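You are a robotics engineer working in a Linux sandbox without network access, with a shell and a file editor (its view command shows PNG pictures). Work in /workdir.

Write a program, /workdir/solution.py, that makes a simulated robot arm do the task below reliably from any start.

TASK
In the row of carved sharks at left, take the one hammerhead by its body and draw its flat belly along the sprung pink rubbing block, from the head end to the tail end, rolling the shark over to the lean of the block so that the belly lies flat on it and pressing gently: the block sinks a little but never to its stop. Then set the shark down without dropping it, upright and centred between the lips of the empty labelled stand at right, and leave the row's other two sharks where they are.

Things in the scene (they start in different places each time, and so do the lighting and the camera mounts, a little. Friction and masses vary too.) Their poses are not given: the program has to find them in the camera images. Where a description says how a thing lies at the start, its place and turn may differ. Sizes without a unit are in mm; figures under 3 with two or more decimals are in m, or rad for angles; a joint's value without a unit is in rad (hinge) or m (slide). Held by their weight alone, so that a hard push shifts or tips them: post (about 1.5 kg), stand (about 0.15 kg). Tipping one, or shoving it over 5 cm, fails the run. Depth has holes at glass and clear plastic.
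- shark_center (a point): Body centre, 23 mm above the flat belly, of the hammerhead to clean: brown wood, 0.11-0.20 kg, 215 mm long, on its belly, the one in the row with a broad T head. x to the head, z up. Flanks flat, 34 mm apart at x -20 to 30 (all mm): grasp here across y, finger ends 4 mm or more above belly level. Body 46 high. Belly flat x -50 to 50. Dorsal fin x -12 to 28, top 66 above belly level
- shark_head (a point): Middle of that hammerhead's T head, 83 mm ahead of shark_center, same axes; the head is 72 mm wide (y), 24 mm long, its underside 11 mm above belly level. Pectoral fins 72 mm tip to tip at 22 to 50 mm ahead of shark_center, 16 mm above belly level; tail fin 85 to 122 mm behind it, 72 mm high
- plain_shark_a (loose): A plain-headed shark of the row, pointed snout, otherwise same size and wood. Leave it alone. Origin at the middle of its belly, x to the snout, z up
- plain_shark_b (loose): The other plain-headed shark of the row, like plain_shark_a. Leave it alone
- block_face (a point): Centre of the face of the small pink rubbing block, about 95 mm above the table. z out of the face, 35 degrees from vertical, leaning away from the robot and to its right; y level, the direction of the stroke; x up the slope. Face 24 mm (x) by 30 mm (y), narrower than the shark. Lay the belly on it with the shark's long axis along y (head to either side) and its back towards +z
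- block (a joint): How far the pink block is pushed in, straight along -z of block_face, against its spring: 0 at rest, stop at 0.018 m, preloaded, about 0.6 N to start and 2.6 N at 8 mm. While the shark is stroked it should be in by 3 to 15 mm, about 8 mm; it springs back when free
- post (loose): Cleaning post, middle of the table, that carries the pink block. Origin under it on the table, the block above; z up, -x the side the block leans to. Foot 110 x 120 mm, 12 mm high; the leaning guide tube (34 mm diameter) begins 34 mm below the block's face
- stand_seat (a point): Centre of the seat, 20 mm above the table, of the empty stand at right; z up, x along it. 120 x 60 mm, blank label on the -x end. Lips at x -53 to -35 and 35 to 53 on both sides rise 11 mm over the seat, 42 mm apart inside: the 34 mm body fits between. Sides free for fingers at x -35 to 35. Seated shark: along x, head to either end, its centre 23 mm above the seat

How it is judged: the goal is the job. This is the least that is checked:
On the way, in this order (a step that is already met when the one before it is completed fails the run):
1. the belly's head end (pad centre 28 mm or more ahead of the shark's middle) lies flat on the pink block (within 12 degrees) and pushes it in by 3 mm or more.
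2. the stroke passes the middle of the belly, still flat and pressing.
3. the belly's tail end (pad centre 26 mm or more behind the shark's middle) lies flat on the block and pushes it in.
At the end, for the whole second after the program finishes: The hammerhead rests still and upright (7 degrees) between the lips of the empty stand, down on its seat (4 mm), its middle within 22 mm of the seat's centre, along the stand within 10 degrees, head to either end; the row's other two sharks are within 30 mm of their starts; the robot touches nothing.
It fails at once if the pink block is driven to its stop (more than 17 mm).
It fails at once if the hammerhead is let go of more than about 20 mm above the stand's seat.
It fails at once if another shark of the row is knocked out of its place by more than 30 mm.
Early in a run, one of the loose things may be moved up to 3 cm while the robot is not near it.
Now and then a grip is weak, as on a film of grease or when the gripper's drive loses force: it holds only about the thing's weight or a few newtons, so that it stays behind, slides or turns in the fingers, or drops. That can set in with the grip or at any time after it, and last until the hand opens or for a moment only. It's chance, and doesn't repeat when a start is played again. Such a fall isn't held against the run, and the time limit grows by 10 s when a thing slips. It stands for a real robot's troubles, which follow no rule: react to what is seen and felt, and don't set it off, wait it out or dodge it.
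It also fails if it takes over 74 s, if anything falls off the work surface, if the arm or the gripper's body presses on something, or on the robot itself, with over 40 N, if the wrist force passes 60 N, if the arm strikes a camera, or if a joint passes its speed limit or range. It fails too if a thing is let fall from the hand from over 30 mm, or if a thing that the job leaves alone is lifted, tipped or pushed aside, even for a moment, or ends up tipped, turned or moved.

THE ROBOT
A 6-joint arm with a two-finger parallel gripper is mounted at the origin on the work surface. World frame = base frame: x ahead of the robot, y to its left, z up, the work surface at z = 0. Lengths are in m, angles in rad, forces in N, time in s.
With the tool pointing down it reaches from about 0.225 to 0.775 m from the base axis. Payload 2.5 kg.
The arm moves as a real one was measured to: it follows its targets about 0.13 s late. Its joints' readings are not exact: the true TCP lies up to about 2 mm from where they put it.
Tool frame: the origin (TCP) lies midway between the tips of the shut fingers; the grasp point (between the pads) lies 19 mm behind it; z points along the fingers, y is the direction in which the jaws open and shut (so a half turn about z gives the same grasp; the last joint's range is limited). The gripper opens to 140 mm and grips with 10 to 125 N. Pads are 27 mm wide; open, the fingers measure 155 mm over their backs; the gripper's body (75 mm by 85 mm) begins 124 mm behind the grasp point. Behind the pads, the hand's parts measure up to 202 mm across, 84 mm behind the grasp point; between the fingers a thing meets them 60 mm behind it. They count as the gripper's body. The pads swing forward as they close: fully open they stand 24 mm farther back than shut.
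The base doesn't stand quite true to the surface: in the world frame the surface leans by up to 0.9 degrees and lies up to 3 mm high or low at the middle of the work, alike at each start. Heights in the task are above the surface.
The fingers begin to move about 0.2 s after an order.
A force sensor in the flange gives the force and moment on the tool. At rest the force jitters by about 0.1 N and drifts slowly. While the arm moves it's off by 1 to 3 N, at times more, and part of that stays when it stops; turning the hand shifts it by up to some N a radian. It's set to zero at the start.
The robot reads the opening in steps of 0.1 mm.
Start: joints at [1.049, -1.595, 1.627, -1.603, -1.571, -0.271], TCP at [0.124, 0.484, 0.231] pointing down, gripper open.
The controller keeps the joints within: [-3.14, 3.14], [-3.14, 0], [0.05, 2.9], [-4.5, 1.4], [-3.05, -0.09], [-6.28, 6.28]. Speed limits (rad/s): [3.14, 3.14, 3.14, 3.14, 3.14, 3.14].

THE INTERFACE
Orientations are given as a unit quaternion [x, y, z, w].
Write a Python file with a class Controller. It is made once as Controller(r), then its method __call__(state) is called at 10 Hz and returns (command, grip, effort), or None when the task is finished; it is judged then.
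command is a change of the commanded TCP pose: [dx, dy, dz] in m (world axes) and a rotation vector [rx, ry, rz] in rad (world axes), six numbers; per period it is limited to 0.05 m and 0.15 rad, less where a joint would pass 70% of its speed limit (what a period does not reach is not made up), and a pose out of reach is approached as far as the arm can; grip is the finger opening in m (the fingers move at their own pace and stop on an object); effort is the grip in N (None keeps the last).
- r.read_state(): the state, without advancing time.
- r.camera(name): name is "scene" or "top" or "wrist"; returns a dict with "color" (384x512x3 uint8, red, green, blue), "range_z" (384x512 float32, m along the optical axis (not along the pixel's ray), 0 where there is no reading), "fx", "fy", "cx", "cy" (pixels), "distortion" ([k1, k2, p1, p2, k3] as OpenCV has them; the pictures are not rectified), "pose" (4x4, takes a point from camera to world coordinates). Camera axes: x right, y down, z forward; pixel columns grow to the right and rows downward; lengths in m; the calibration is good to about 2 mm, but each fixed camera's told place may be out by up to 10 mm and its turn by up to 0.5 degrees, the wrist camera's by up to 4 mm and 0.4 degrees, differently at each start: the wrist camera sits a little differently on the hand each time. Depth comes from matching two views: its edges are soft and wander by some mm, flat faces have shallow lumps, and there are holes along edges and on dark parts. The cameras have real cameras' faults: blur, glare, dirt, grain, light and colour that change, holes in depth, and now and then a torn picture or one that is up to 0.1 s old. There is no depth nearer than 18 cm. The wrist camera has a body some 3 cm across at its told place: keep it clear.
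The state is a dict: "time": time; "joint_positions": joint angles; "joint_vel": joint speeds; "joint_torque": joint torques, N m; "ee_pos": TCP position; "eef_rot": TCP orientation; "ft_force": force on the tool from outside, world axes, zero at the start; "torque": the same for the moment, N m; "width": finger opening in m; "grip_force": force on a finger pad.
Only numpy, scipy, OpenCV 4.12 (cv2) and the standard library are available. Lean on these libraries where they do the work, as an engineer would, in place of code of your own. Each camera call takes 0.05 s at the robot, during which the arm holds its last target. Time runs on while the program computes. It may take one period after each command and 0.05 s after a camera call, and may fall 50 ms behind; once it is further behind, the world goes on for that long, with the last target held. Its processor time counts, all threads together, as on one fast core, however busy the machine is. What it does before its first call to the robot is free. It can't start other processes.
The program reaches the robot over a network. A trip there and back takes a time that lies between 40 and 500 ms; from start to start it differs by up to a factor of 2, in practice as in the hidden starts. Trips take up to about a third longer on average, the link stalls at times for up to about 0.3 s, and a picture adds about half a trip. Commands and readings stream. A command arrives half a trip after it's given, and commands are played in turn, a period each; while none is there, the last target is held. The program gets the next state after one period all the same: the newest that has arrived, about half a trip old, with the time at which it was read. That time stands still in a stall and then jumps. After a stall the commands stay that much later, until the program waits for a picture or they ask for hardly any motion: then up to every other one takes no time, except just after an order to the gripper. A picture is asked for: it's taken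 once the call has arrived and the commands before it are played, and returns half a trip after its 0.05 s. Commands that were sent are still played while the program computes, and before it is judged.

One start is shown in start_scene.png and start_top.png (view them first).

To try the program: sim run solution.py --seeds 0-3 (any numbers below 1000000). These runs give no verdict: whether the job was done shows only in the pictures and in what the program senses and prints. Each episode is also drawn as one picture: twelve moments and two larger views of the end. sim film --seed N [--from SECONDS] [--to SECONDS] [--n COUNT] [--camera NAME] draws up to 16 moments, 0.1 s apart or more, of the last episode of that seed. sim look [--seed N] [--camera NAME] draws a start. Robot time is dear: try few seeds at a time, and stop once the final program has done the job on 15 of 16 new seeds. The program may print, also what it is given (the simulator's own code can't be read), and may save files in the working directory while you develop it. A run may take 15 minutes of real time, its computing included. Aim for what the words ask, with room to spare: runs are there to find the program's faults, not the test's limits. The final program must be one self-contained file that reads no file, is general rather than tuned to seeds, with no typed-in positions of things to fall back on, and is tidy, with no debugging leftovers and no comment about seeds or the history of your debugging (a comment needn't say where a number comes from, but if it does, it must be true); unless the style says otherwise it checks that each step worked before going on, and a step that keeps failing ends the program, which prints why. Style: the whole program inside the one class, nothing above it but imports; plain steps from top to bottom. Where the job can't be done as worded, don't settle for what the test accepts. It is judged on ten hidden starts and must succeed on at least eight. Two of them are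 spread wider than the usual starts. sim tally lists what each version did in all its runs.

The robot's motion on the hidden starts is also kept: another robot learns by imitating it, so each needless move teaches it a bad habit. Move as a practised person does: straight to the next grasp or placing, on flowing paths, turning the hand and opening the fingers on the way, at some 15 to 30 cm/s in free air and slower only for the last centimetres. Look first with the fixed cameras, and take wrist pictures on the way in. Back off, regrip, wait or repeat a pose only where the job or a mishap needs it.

View /workdir/start_scene.png

View /workdir/start_top.png

```bash
cd /workdir; ls -la; sim --help; sim run --help; sim look --help; sim film --help; nproc; python3 -c "import matplotlib; print(1)"
```

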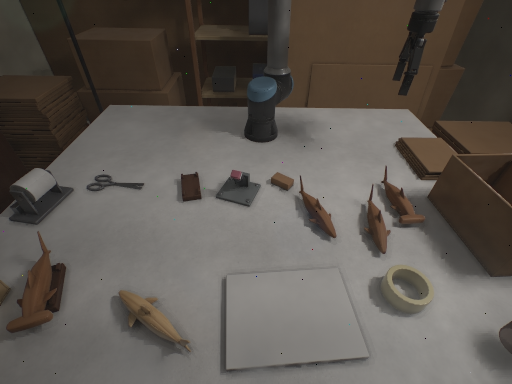

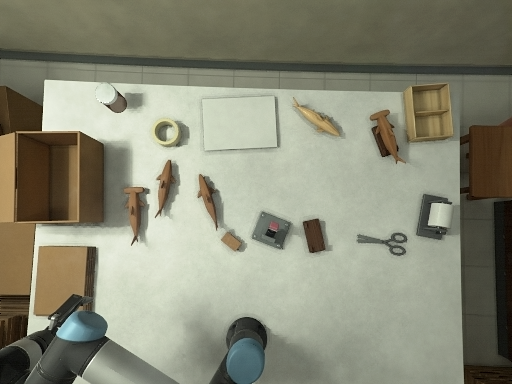

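```text
total 452
drwxr-xr-x  3 agent agent   4096 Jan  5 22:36 .
drwxr-xr-x 23 root  root    4096 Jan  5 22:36 ..
drwxr-xr-x  2 agent agent   4096 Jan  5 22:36 pics
-rw-r--r--  1 agent agent 189008 Jan  1  1970 start_scene.png
-rw-r--r--  1 agent agent 255145 Jan  1  1970 start_top.png
usage: sim [-h] {run,look,film,tally} ...

positional arguments:
  {run,look,film,tally}

options:
  -h, --help            show this help message and exit
usage: sim run [-h] [--seeds SEEDS] [--film] program

positional arguments:
  program

options:
  -h, --help     show this help message and exit
  --seeds SEEDS
  --film
usage: sim look [-h] [--seed SEED] [--camera CAMERA]

options:
  -h, --help       show this help message and exit
  --seed SEED
  --camera CAMERA
usage: sim film [-h] [--seed SEED] [--from START] [--to STOP] [--n N]
                [--camera CAMERA]

options:
  -h, --help       show this help message and exit
  --seed SEED
  --from START
  --to STOP
  --n N
  --camera CAMERA
4
Traceback (most recent call last):
  File "<string>", line 1, in <module>
    import matplotlib; print(1)
    ^^^^^^^^^^^^^^^^^
ModuleNotFoundError: No module named 'matplotlib'
```

```bash
cd /workdir; mkdir -p dev data; cat > dev/cap.py <<'E'
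import numpy as np, pickle, time, os
class Controller:
    def __init__(s,r): s.r=r
    def __call__(s,st):
        d={n:s.r.camera(n) for n in ('top','scene','wrist')}
        d['state']=st
        n=len([f for f in os.listdir('/workdir/data') if f.startswith('cap')])
        pickle.dump(d,open('/workdir/data/cap_%d.pkl'%(int(abs(d['top']['pose'][0,3])*1e9)%1000000),'wb'))
        print(int(abs(d['top']['pose'][0,3])*1e9)%1000000,st, s.r.read_state()['time'])
        for n in ('top','scene','wrist'): print(n,{k:v for k,v in d[n].items() if k not in('color','range_z')})
        return None
E
sim run dev/cap.py --seeds 0-1; for s in 1 2 3 4 5 6; do sim look --seed $s --camera top; done; ls pics data; sim tally
```

```text
seed 0: ran (2.01 s)
  peaks (forces smoothed over 0.04 s; joint_speed as a share of its limit): {'wrist_N': 0.03, 'joint_speed': 0.0}
  printed:
    596283 {'time': 0.0, 'joint_positions': array([ 1.048692, -1.5945  ,  1.627212, -1.6035  , -1.5708  , -0.27132 ]), 'joint_vel': array([ 0.00062539, -0.00041866, -0.00079056, -0.00066227, -0.00065057,
            0.00022941]), 'joint_torque': array([ 1.61214349e-01, -2.25246465e+01, -2.36998998e+01, -2.66039296e+00,
            8.60830631e-03,  1.06660065e-02]), 'ee_pos': array([0.12408713, 0.48436217, 0.23119296]), 'eef_rot': array([ 7.89988553e-01,  6.13121592e-01, -3.15681826e-06,  3.27742059e-06]), 'ft_force': array([0., 0., 0.]), 'torque': array([-3.89479293e-05, -5.48009808e-04,  3.31496832e-04]), 'grip_force': 0.0, 'width': 0.14006} 0.65
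    top {'fx': 321.20000000000005, 'fy': 321.20000000000005, 'cx': 255.82, 'cy': 204.78000000000003, 'distortion': array([0.0427, 0.    , 0.    , 0.    , 0.    ]), 'pose': array([[-0.01022242, -0.99738947,  0.07148243,  0.42359628],
           [-0.99992276,  0.00969064, -0.00778221, -0.0074122 ],
           [ 0.00706918, -0.07155646, -0.9974115 ,  1.22356635],
           [ 0.        ,  0.        ,  0.        ,  1.        ]])}
    scene {'fx': 265.7422222222222, 'fy': 265.7422222222222, 'cx': 255.5, 'cy': 191.5, 'distortion': array([ 0.001 , -0.0002,  0.    ,  0.    ,  0.    ]), 'pose': array([[ 0.01795545,  0.66527845, -0.74637938,  1.0713622 ],
           [ 0.99983304, -0.0094156 ,  0.0156602 , -0.01490909],
           [ 0.00339078, -0.74653595, -0.66533644,  0.59979125],
           [ 0.        ,  0.        ,  0.        ,  1.        ]])}
    wrist {'fx': 348.05600000000004, 'fy': 347.136, 'cx': 253.60399999999998, 'cy': 194.41199999999998, 'distortion': array([-5.113e-02,  5.475e-02, -3.000e-05,  4.200e-04, -1.768e-02]), 'pose': array([[ 9.68780429e-01, -2.41591767e-01, -5.56587649e-02,
             1.58921016e-01],
           [-2.47919981e-01, -9.43683896e-01, -2.19080780e-01,
             5.52428851e-01],
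           [ 4.03832651e-04,  2.26040092e-01, -9.74117916e-01,
             4.54841025e-01],
           [ 0.00000000e+00,  0.00000000e+00,  0.00000000e+00,
             1.00000000e+00]])}
seed 1: ran (1.95 s)
  peaks (forces smoothed over 0.04 s; joint_speed as a share of its limit): {'wrist_N': 0.03, 'joint_speed': 0.0}
  printed:
    44210 {'time': 0.0, 'joint_positions': array([ 1.048704, -1.5945  ,  1.6272  , -1.603512, -1.5708  , -0.271296]), 'joint_vel': array([-0.00024318,  0.00019361, -0.00060531, -0.0001918 ,  0.00176637,
            0.00132534]), 'joint_torque': array([  0.16697664, -22.55949106, -23.68674823,  -2.65644678,
             0.03797166,   0.02478204]), 'ee_pos': array([0.12408551, 0.48437095, 0.23120006]), 'eef_rot': array([ 7.89992231e-01,  6.13116852e-01,  7.94805282e-06, -1.27039556e-06]), 'ft_force': array([0., 0., 0.]), 'torque': array([0.00635175, 0.00423425, 0.00239341]), 'grip_force': 0.0, 'width': 0.14006} 0.6
    top {'fx': 321.20000000000005, 'fy': 321.20000000000005, 'cx': 255.82, 'cy': 204.78000000000003, 'distortion': array([0.0427, 0.    , 0.    , 0.    , 0.    ]), 'pose': array([[-1.99941191e-02, -9.96451706e-01,  8.17571612e-02,
             4.01044211e-01],
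           [-9.99800054e-01,  1.99030733e-02, -1.92851563e-03,
             4.76462823e-03],
           [ 2.94453913e-04, -8.17793732e-02, -9.96650414e-01,
             1.24126027e+00],
           [ 0.00000000e+00,  0.00000000e+00,  0.00000000e+00,
             1.00000000e+00]])}
    scene {'fx': 265.7422222222222, 'fy': 265.7422222222222, 'cx': 255.5, 'cy': 191.5, 'distortion': array([ 0.001 , -0.0002,  0.    ,  0.    ,  0.    ]), 'pose': array([[ 0.06731581,  0.63943183, -0.76589524,  1.07612046],
           [ 0.9977203 , -0.03946895,  0.0547394 , -0.03537794],
           [ 0.00477303, -0.76783406, -0.640631  ,  0.55771962],
           [ 0.        ,  0.        ,  0.        ,  1.        ]])}
    wrist {'fx': 348.05600000000004, 'fy': 347.136, 'cx': 253.60399999999998, 'cy': 194.41199999999998, 'distortion': array([-5.113e-02,  5.475e-02, -3.000e-05,  4.200e-04, -1.768e-02]), 'pose': array([[ 9.68780442e-01, -2.41591733e-01, -5.56586978e-02,
             1.58920211e-01],
           [-2.47919933e-01, -9.43683947e-01, -2.19080615e-01,
             5.52429163e-01],
           [ 4.03845941e-04,  2.26039916e-01, -9.74117957e-01,
             4.54840481e-01],
           [ 0.00000000e+00,  0.00000000e+00,  0.00000000e+00,
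             1.00000000e+00]])}
2 run
picture: /workdir/pics/look_1.png
picture: /workdir/pics/look_2.png
picture: /workdir/pics/look_3.png
picture: /workdir/pics/look_4.png
picture: /workdir/pics/look_5.png
picture: /workdir/pics/look_6.png
data:
cap_44210.pkl
cap_596283.pkl

pics:
look_1.png
look_2.png
look_3.png
look_4.png
look_5.png
look_6.png
version 1, dev/cap.py: 2 runs, on seeds 0-1; peak wrist force 0 N, highest fall 0 mm, largest shift of a thing to be left alone 0 mm
The program as it stands hasn't run.
```

```bash
cd /workdir; for s in 7 8 9 10 11 12; do sim look --seed $s --camera top; done >/dev/null; python3 -c "
import cv2,numpy as np
I=[cv2.imread(f'pics/look_{i}.png') for i in range(1,13)]
print(I[0].shape)
I=[cv2.resize(i,(512,384))[40:330] for i in I]
cv2.imwrite('pics/m.png',np.vstack([np.hstack(I[i:i+3]) for i in (0,3,6,9)]))"
```

View /workdir/pics/m.png

```text
(384, 512, 3)
```

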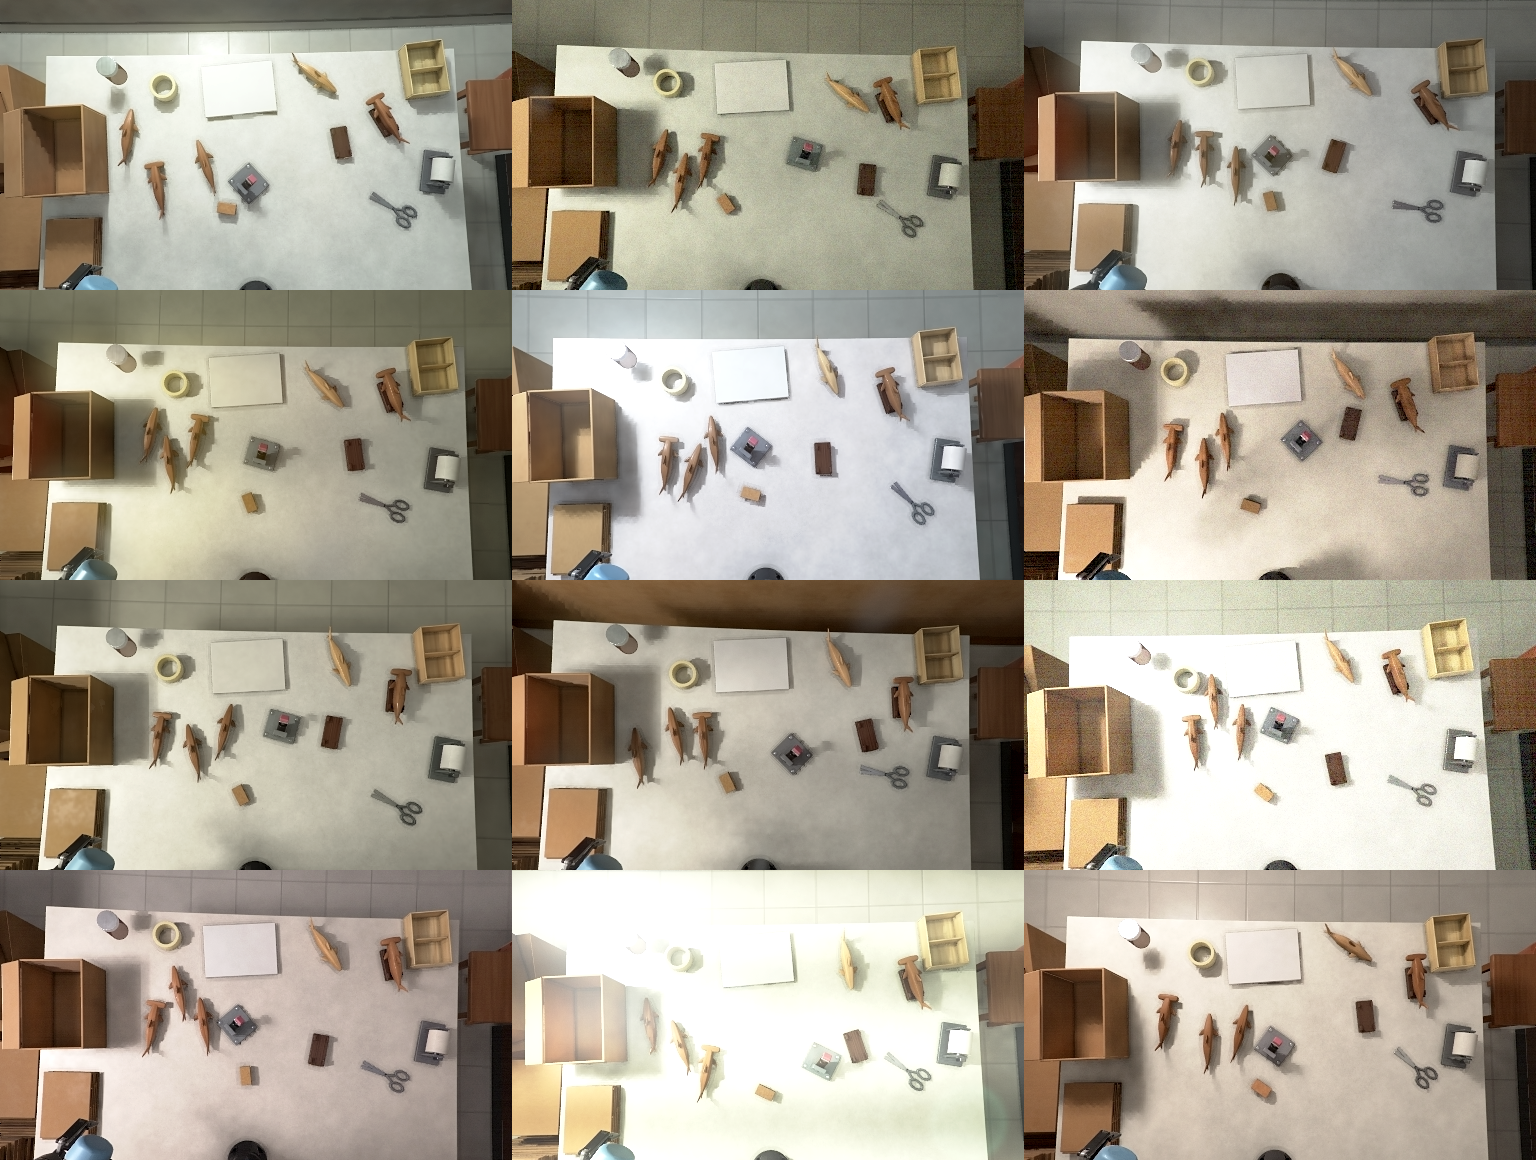

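```bash
cd /workdir; cat > dev/u.py <<'E'
import numpy as np, cv2, pickle
def cloud(c):
    h,w=c['range_z'].shape
    K=np.array([[c['fx'],0,c['cx']],[0,c['fy'],c['cy']],[0,0,1]])
    uv=np.stack(np.meshgrid(np.arange(w),np.arange(h)),-1).reshape(-1,1,2).astype(np.float32)
    n=cv2.undistortPoints(uv,K,c['distortion']).reshape(h,w,2)
    d=np.dstack([n,np.ones((h,w))])@c['pose'][:3,:3].T
    return d*c['range_z'][...,None]+c['pose'][:3,3], c['range_z']>0
def hm(P,ok,lo=-.01,hi=.11):
    im=cv2.applyColorMap(np.clip((P[...,2]-lo)/(hi-lo)*255,0,255).astype(np.uint8),cv2.COLORMAP_TURBO); im[~ok]=0; return im
E
python3 -c "
import sys; sys.path.insert(0,'dev')
from u import *
rows=[]
for f in ('596283','44210'):
  d=pickle.load(open(f'data/cap_{f}.pkl','rb'))
  for n,(a,b,e,g) in (('top',(150,270,110,370)),('scene',(150,270,160,420))):
    c=d[n];P,ok=cloud(c)
    rows.append(cv2.resize(np.hstack([c['color'][a:b,e:g,::-1],hm(P,ok)[a:b,e:g]]),None,fx=3,fy=3,interpolation=cv2.INTER_NEAREST))
cv2.imwrite('pics/m.png',np.vstack(rows))
c=d['wrist'];P,ok=cloud(c);cv2.imwrite('pics/w.png',np.hstack([c['color'][...,::-1],hm(P,ok,0,.4)]))
"
```

View /workdir/pics/m.png

View /workdir/pics/w.png

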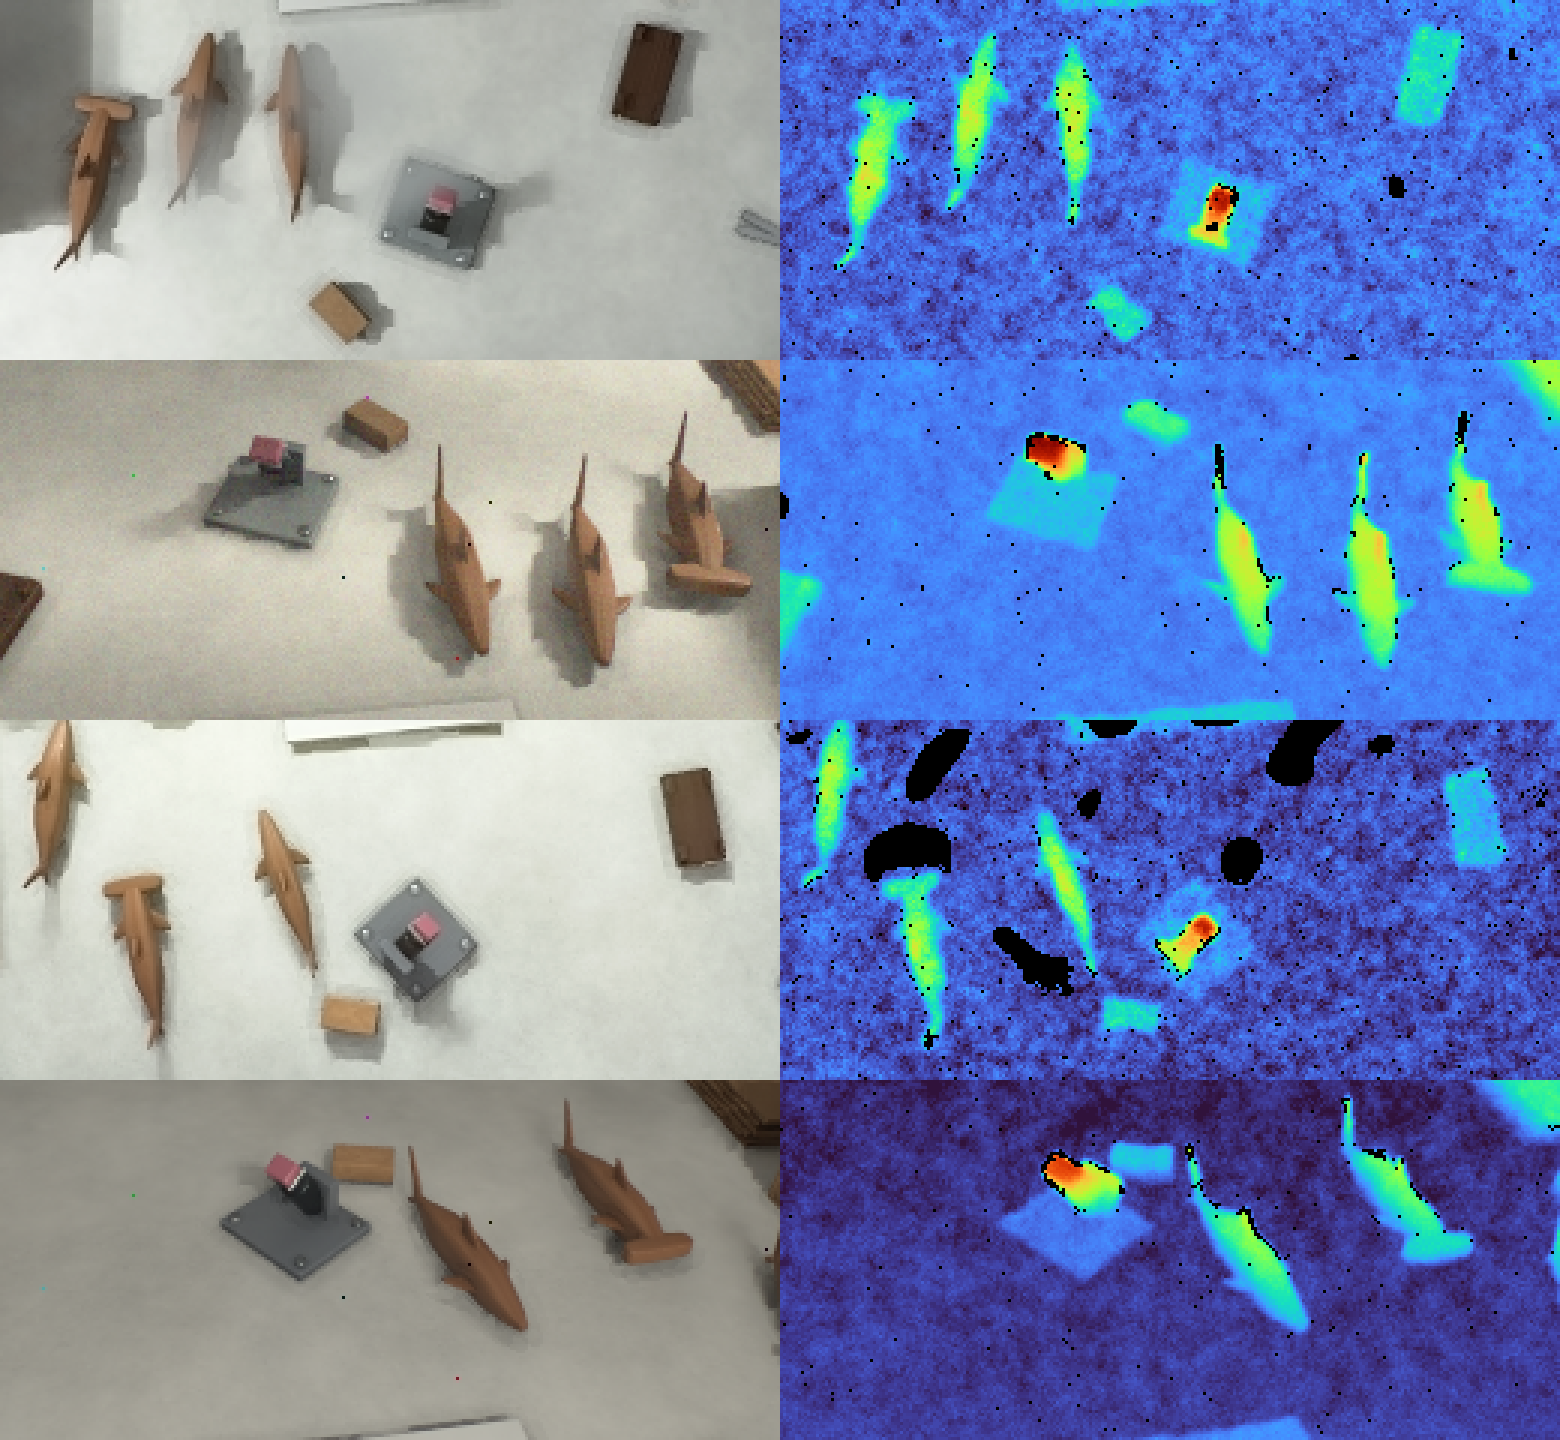

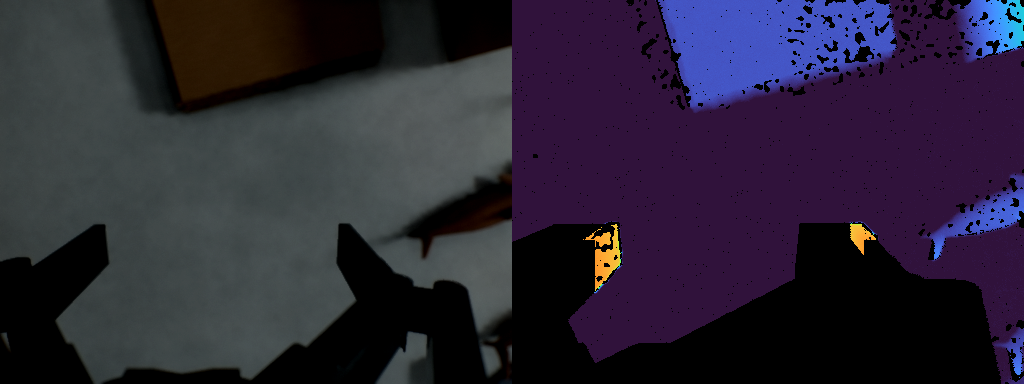

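```bash
cd /workdir; python3 -c "
import sys; sys.path.insert(0,'dev')
from u import *
d=pickle.load(open('data/cap_44210.pkl','rb'));P,ok=cloud(d['top'])
for n,(x,y) in dict(head=(132,885),mid=(142,950),tail=(155,1010),blk=(425,927),stand=(692,818)).items(): print(n,P[150+(y-720)//3,110+x//3])
"
cat > dev/survey.py <<'E'
import numpy as np, pickle
from scipy.spatial.transform import Rotation as R
class Controller:
    def __init__(s,r): s.r=r; s.g=s.run(); s.L=[]; s.log=[]
    def __call__(s,st):
        s.st=st
        c=next(s.g,None)
        s.log.append((st,s.p.copy()))
        if c is None: pickle.dump((s.L,s.log),open('/workdir/data/survey.pkl','wb'))
        return c
    def go(s,p,yaw,roll=0,w=.07):
        Q=R.from_euler('z',yaw,degrees=True)*R.from_euler('x',180+roll,degrees=True)
        dp=np.array(p)-s.p; dr=(Q*s.R.inv()).as_rotvec()
        n=int(max(np.linalg.norm(dp)/.02,np.linalg.norm(dr)/.07,5))
        u=np.diff((1-np.cos(np.linspace(0,np.pi,n+1)))/2)
        for k in u:
            s.p=s.p+dp*k
            yield np.r_[dp*k,dr*k],w,40
        s.R=Q
        for i in range(4): yield np.zeros(6),w,40
        c=s.r.camera('wrist'); st=s.r.read_state(); s.L.append((c,st)); print(st['time'],st['ee_pos']-s.p,st['ft_force'],st['width'])
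    def run(s):
        s.p=s.st['ee_pos'].copy(); s.R=R.from_quat(s.st['eef_rot'])
        yield from s.go([.50,.385,.11],8)
        yield from s.go([.50,.34,.11],8,35,.14)
        yield from s.go([.50,.385,.11],98,0,.14)
        yield from s.go([.47,.04,.15],20,0,.034)
        yield from s.go([.47,.02,.19],48,35,.034)
        yield from s.go([.60,-.28,.11],10,0,.034)
E
```

```text
head [0.50735415 0.38635878 0.02863756]
mid [0.4277772  0.3707778  0.04140149]
tail [0.3532709  0.35926508 0.02875892]
blk [0.44428796 0.02066683 0.10136069]
stand [ 0.58235292 -0.32156208  0.01908369]
```

```bash
cd /workdir; sed -i 's/\[.50,.385,.11\],8)/[.43,.372,.11],8)/; s/\[.50,.34,.11\],8,35,.14/[.43,.31,.14],8,35,.14/; s/\[.50,.385,.11\],98/[.43,.34,.11],98/; s/\[.47,.04,.15\]/[.42,.06,.15]/; s/\[.47,.02,.19\]/[.43,.035,.19]/; s/\[.60,-.28,.11\]/[.55,-.26,.11]/' dev/survey.py; sim run dev/survey.py --seeds 1; python3 -c "
import sys; sys.path.insert(0,'dev')
from u import *
L,log=pickle.load(open('data/survey.pkl','rb'))
I=[np.vstack([c['color'][...,::-1],hm(*cloud(c))]) for c,_ in L]
cv2.imwrite('pics/m.png',np.vstack([np.hstack(I[:3]),np.hstack(I[3:])]))
for s,p in log[:45]: print(round(s['time'],2),(s['ee_pos']-p).round(4),s['ft_force'].round(2),s['width'])
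"
```

View /workdir/pics/m.png

```text
seed 1: ran (14.46 s)
  peaks (forces smoothed over 0.04 s; joint_speed as a share of its limit): {'wrist_N': 1.61, 'joint_speed': 0.37}
  printed:
    2.2667 [-4.07558074e-06  7.72991796e-07 -4.51197613e-06] [-3.91149494 -0.07927992  0.42293116] 0.07003
    3.7083 [ 8.13224811e-06 -1.04629018e-05  1.45325284e-06] [-3.56232377 -0.33771981 -2.50396898] 0.14006
    6.6333 [ 4.70666149e-06 -3.28974557e-06  2.49481407e-06] [ 0.60971072  1.4141847  -0.06604047] 0.14006
    9.15 [ 1.60582669e-06 -7.35551112e-06  2.99388826e-06] [-2.97302227  0.23229905  0.1279542 ] 0.033971999999999995
    10.8833 [-4.20417378e-06 -5.48652439e-06 -1.20766900e-05] [-0.03558147 -0.92613895 -2.09404622] 0.033971999999999995
    13.1083 [-1.06128827e-05  2.45723418e-06 -7.03165061e-06] [-3.93264965  0.32331455  0.20355615] 0.033971999999999995
seed 1 drawn, picture: /workdir/pics/film_3_1.png
1 run
0.0 [-0.0026  0.001   0.001 ] [0. 0. 0.] 0.14006
0.05 [-0.0103  0.0038  0.0041] [-0.03  0.01  0.26] 0.14006
0.15 [-0.0226  0.0083  0.009 ] [-0.47  0.46  0.3 ] 0.14006
0.25 [-0.0371  0.0137  0.0147] [-0.41  0.66 -0.58] 0.14006
0.34 [-0.052   0.0192  0.0207] [-1.01  0.28  0.69] 0.12188199999999999
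0.44 [-0.065   0.0241  0.0258] [-1.45 -0.05 -0.3 ] 0.09684999999999999
0.55 [-0.0751  0.0278  0.0298] [-0.71  1.72  1.28] 0.071222
0.65 [-0.0839  0.0312  0.0334] [-1.14  0.47 -1.02] 0.07003
0.74 [-0.0914  0.0341  0.0363] [-1.6   0.89 -1.27] 0.07003
0.85 [-0.0918  0.0343  0.0365] [-2.56 -0.89 -0.3 ] 0.07003
0.95 [-0.091   0.0341  0.0362] [-1.58 -0.22  0.07] 0.07003
1.04 [-0.0894  0.0336  0.0356] [-2.72 -1.11  1.85] 0.07003
1.14 [-0.0825  0.031   0.0328] [-4.09 -0.4  -1.57] 0.07003
1.25 [-0.0707  0.0266  0.0281] [-2.42 -0.53  0.36] 0.07003
1.35 [-0.0587  0.022   0.0233] [-2.93 -0.6   0.43] 0.07003
1.44 [-0.0464  0.0174  0.0184] [-0.6   0.27 -1.26] 0.07003
1.55 [-0.0292  0.0109  0.0116] [-2.95  0.4   0.02] 0.07003
1.65 [-0.0153  0.0057  0.006 ] [-3.85  1.06 -0.5 ] 0.07003
1.74 [-0.0067  0.0024  0.0025] [-4.   -0.19 -0.64] 0.07003
1.85 [-0.0016  0.0005  0.0005] [-3.52  0.19  0.77] 0.07003
1.95 [-0.0003  0.      0.    ] [-3.48  0.16  0.1 ] 0.07003
2.05 [-0.0001  0.0024 -0.0011] [-3.8   0.42  0.62] 0.07003
2.38 [ 0.      0.0091 -0.0044] [-3.89  0.17  0.17] 0.07003
2.47 [-0.      0.019  -0.0092] [-4.16  0.45 -0.02] 0.07003
2.57 [-0.0002  0.029  -0.0141] [-4.07  2.13 -0.95] 0.07003
2.67 [-0.0004  0.0348 -0.0171] [-3.34  1.36  0.73] 0.090294
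2.77 [-0.0005  0.0364 -0.0183] [-4.78  0.95  0.83] 0.11324
2.88 [-0.0009  0.0309 -0.0162] [-3.9   0.74 -0.63] 0.138868
2.97 [-0.001   0.0226 -0.0123] [-4.7  -1.09 -0.78] 0.14006
3.07 [-0.0009  0.0123 -0.0073] [-4.49 -2.07 -1.82] 0.14006
3.17 [-0.0004  0.0044 -0.0031] [-3.29 -2.69 -2.21] 0.14006
3.27 [ 0.      0.0009 -0.001 ] [-3.14 -1.66 -2.77] 0.14006
3.38 [ 0.0001  0.     -0.0003] [-4.17 -0.79 -2.24] 0.14006
3.47 [ 0.0001 -0.0002  0.0001] [-3.79 -0.74 -1.92] 0.14006
3.8 [-0.     -0.0006  0.0006] [-3.55 -0.45 -2.24] 0.14006
3.91 [-0.     -0.0012  0.0012] [-4.03 -0.55 -1.85] 0.14006
4.01 [-0.    -0.002  0.002] [-4.17 -0.25 -2.59] 0.14006
4.11 [-0.     -0.0029  0.0028] [-3.   -0.54 -2.62] 0.14006
4.21 [-0.     -0.0037  0.0036] [-3.24 -1.68 -2.45] 0.14006
4.3 [-0.     -0.0046  0.0045] [-3.25 -1.06 -2.01] 0.14006
4.41 [-0.     -0.0051  0.005 ] [-3.53 -1.37 -0.9 ] 0.14006
4.5 [-0.     -0.0058  0.0057] [-2.46 -1.26 -0.89] 0.14006
4.61 [-0.     -0.0062  0.006 ] [-1.96 -1.83 -1.  ] 0.14006
4.71 [-0.     -0.0065  0.0063] [-1.14 -2.95 -2.24] 0.14006
4.8 [-0.0001 -0.0069  0.0067] [-1.36 -1.33 -0.93] 0.14006
```

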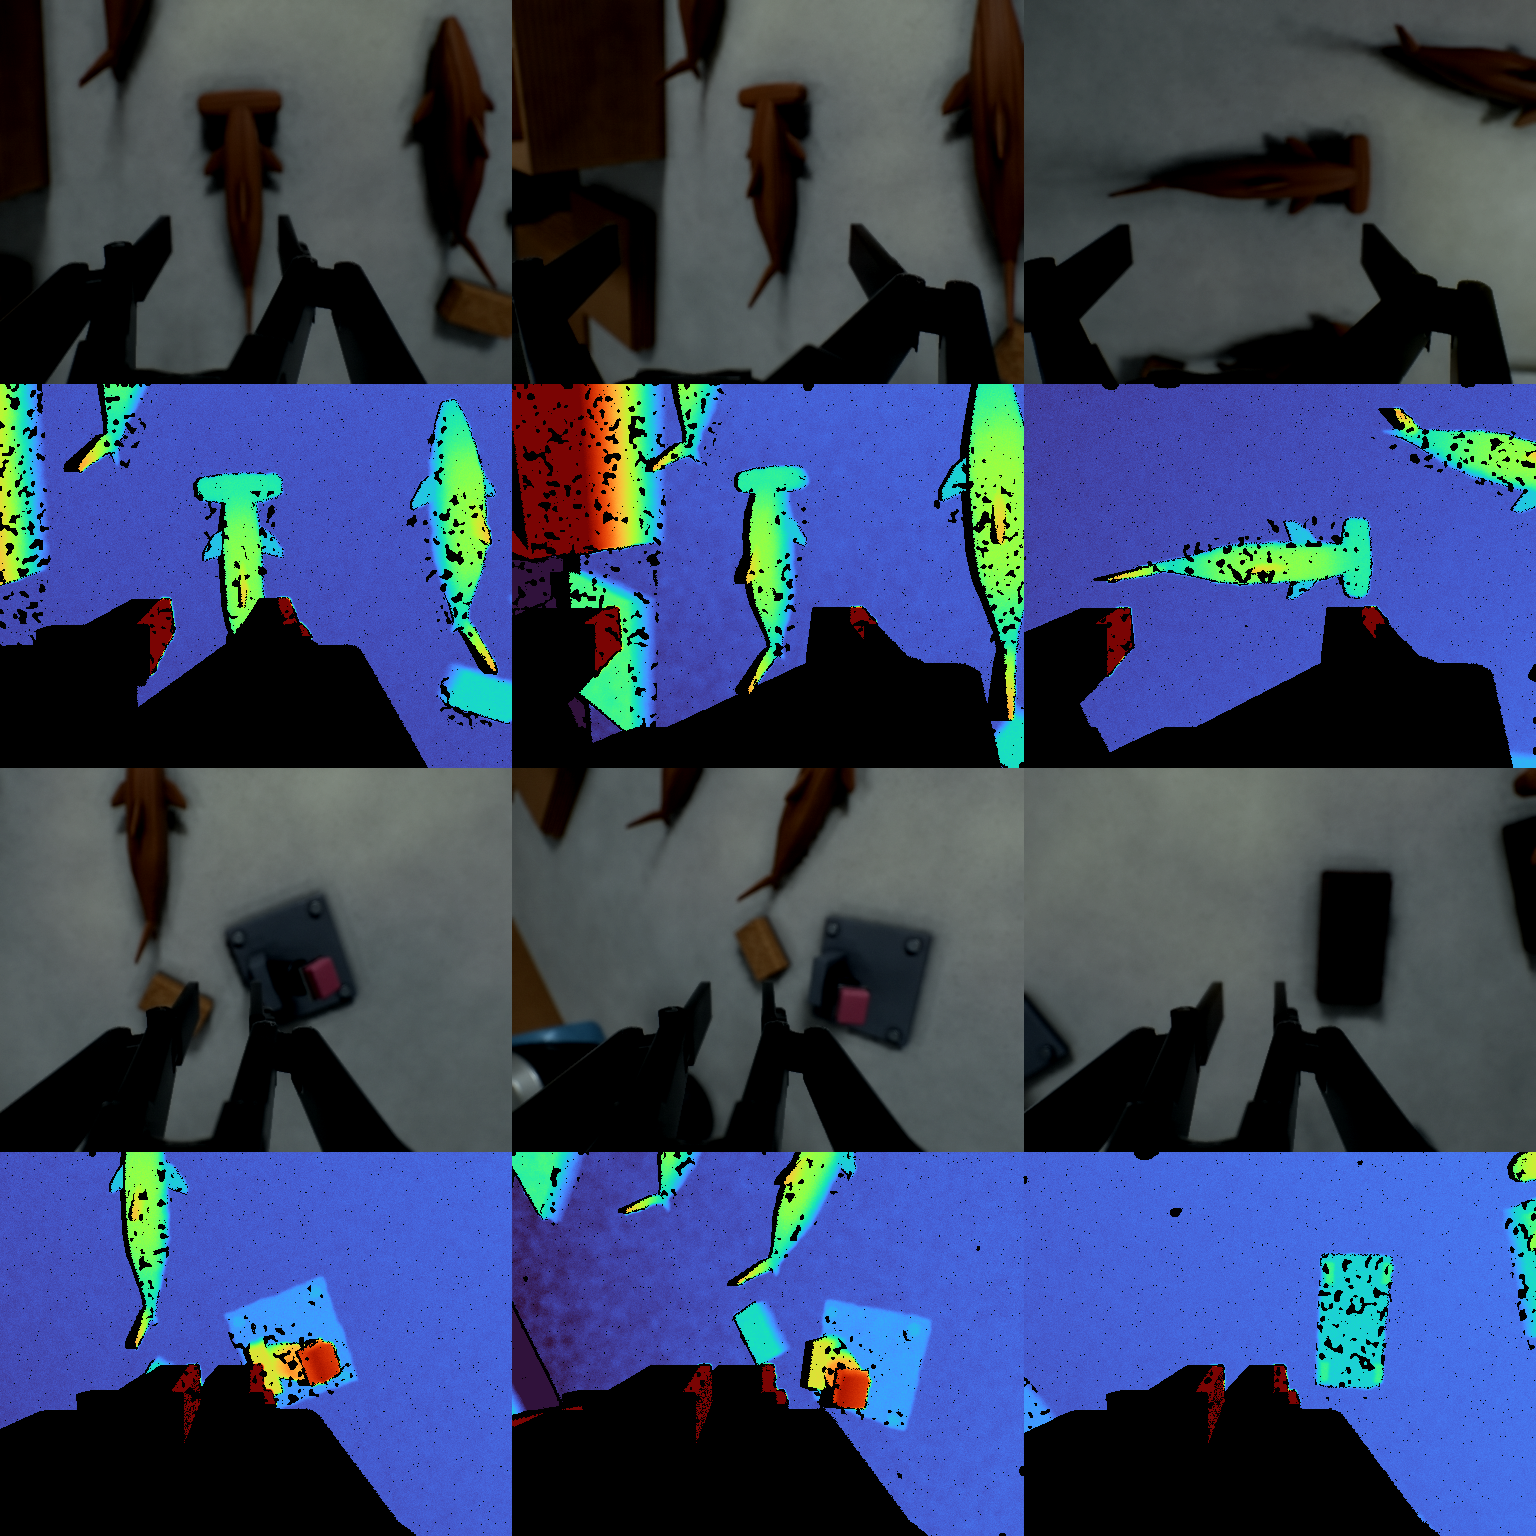

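```bash
cd /workdir; cat >> dev/u.py <<'E'
def plane(P,ok):
    Q=P[ok&(abs(P[...,2])<.03)][::7]; A=np.c_[Q[:,:2],np.ones(len(Q))]; k=np.array([0,0,np.median(Q[:,2])])
    for t in (.01,.006,.004,.003):
        m=abs(A@k-Q[:,2])<t; k=np.linalg.lstsq(A[m],Q[m,2],rcond=None)[0]
    return k
def plot(sets,a,b,ra,rb,s=5):
    im=np.full((int((rb[1]-rb[0])*s),int((ra[1]-ra[0])*s),3),255,np.uint8)
    for v in range(ra[0],ra[1],10): cv2.line(im,((v-ra[0])*s,0),((v-ra[0])*s,9999),(0,0,0) if v==0 else (170,)*3 if v%50==0 else (225,)*3)
    for v in range(rb[0],rb[1],10): cv2.line(im,(0,(rb[1]-v)*s),(9999,(rb[1]-v)*s),(0,0,0) if v==0 else (170,)*3 if v%50==0 else (225,)*3)
    for Q,col in sets:
        C=cv2.applyColorMap(np.clip(Q[:,2]*2400,0,255).astype(np.uint8)[:,None],cv2.COLORMAP_TURBO)[:,0]
        for q,c in zip(Q*1000,C): cv2.circle(im,(int((q[a]-ra[0])*s),int((rb[1]-q[b])*s)),1,col or c.tolist(),-1)
    return im
E
cat > dev/shape.py <<'E'
from u import *
from scipy.spatial.transform import Rotation as R
L,log=pickle.load(open('data/survey.pkl','rb'))
C=[]
for c,_ in L:
    P,ok=cloud(c);k=plane(P,ok);print(k,k@[.5,0,1]);P[...,2]-=P[...,:2]@k[:2]+k[2];C.append((P,ok))
S=[P[ok&(P[...,2]>.006)&(P[...,2]<.085)&(abs(P[...,0]-.41)<.12)&(abs(P[...,1]-.37)<.06)] for P,ok in C[:3]]
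B=S[2][S[2][:,2]>.035];m=B.mean(0);v=np.linalg.svd((B-m)[:,:2],full_matrices=False)[2][0];v*=np.sign(v[0]);Rz=R.from_euler('z',np.arctan2(v[1],v[0]));m[2]=0
S=[Rz.inv().apply(s-m) for s in S]
for s in S:
    h=s[(s[:,0]>.07)&(abs(s[:,1])>.018)&(s[:,2]>.02)]; print(h.mean(0)); s[:,0]-=h[:,0].mean()-.083
cols=[(255,0,0),(0,160,0),(0,0,255)]
a=np.vstack([plot([(S[2],None)],0,1,(-130,110),(-50,50)),plot([(S[0],None)],0,1,(-130,110),(-50,50)),plot(list(zip(S,cols)),0,2,(-130,110),(0,80))])
b=np.vstack([plot([(s[abs(s[:,0]-x)<.004],c) for s,c in zip(S,cols)],1,2,(-40,40),(0,56)) for x in (-.05,-.02,.03,.06,.083)])
cv2.imwrite('pics/m.png',np.hstack([a,b]))
ims=[]
for i in (3,4):
    P,ok=C[i]; Q=P[ok&(P[...,2]>.007)&(P[...,2]<.11)&(np.hypot(P[...,0]-.44,P[...,1]-.03)<.088)]
    col=L[i][0]['color'].astype(float); pk=ok&(col[...,0]>1.8*col[...,1])&(col[...,0]>70)&(P[...,2]>.07); f=P[pk].mean(0); print('face',f)
    rr=cv2.minAreaRect(Q[Q[:,2]<.015,:2].astype(np.float32)*1000);print(rr)
    Q=R.from_euler('z',rr[2]+90,degrees=True).inv().apply(Q-[f[0],f[1],0])
    ims.append(np.vstack([plot([(Q,None)],0,1,(-80,90),(-80,80),4),plot([(Q,None)],0,2,(-80,90),(0,110),4)]))
P,ok=C[5]; Q=P[ok&(P[...,2]>.007)&(P[...,2]<.06)&(np.hypot(P[...,0]-.58,P[...,1]+.32)<.088)]
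rr=cv2.minAreaRect(Q[Q[:,2]>.012,:2].astype(np.float32)*1000);print(rr)
Q=R.from_euler('z',rr[2],degrees=True).inv().apply(Q-[rr[0][0]/1e3,rr[0][1]/1e3,0])
ims.append(np.vstack([plot([(Q,None)],0,1,(-70,70),(-80,80),4),plot([(Q,None)],1,2,(-70,70),(0,110),4)]))
cv2.imwrite('pics/w.png',np.hstack(ims))
E
python3 dev/shape.py
```

View /workdir/pics/m.png

View /workdir/pics/w.png

```text
[ 0.00728553 -0.00192362 -0.00211438] 0.0015283876366263978
[ 0.00998107 -0.0036168  -0.00154432] 0.0034462125900079606
[ 0.00940852 -0.00586896 -0.00164556] 0.0030586950176827755
[ 0.00744058 -0.00585223 -0.00116692] 0.002553367556636707
[ 0.00888001 -0.00627659 -0.00116335] 0.003276655354922892
[ 0.00692091 -0.00774544 -0.00139697] 0.002063480515781005
[0.08117102 0.00699104 0.03031105]
[ 0.08035512 -0.00876709  0.02952174]
[0.07956661 0.00034881 0.02999426]
face [ 0.44668242 -0.01016623  0.0949121 ]
((414.9103088378906, 17.77257537841797), (122.03550720214844, 157.5047149658203), 42.38634490966797)
face [ 0.44670101 -0.01374366  0.09444369]
((416.806640625, 14.901351928710938), (119.9653091430664, 153.35348510742188), 41.39037322998047)
((577.4609375, -321.87811279296875), (139.87503051757812, 105.035400390625), 9.205611228942871)
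```

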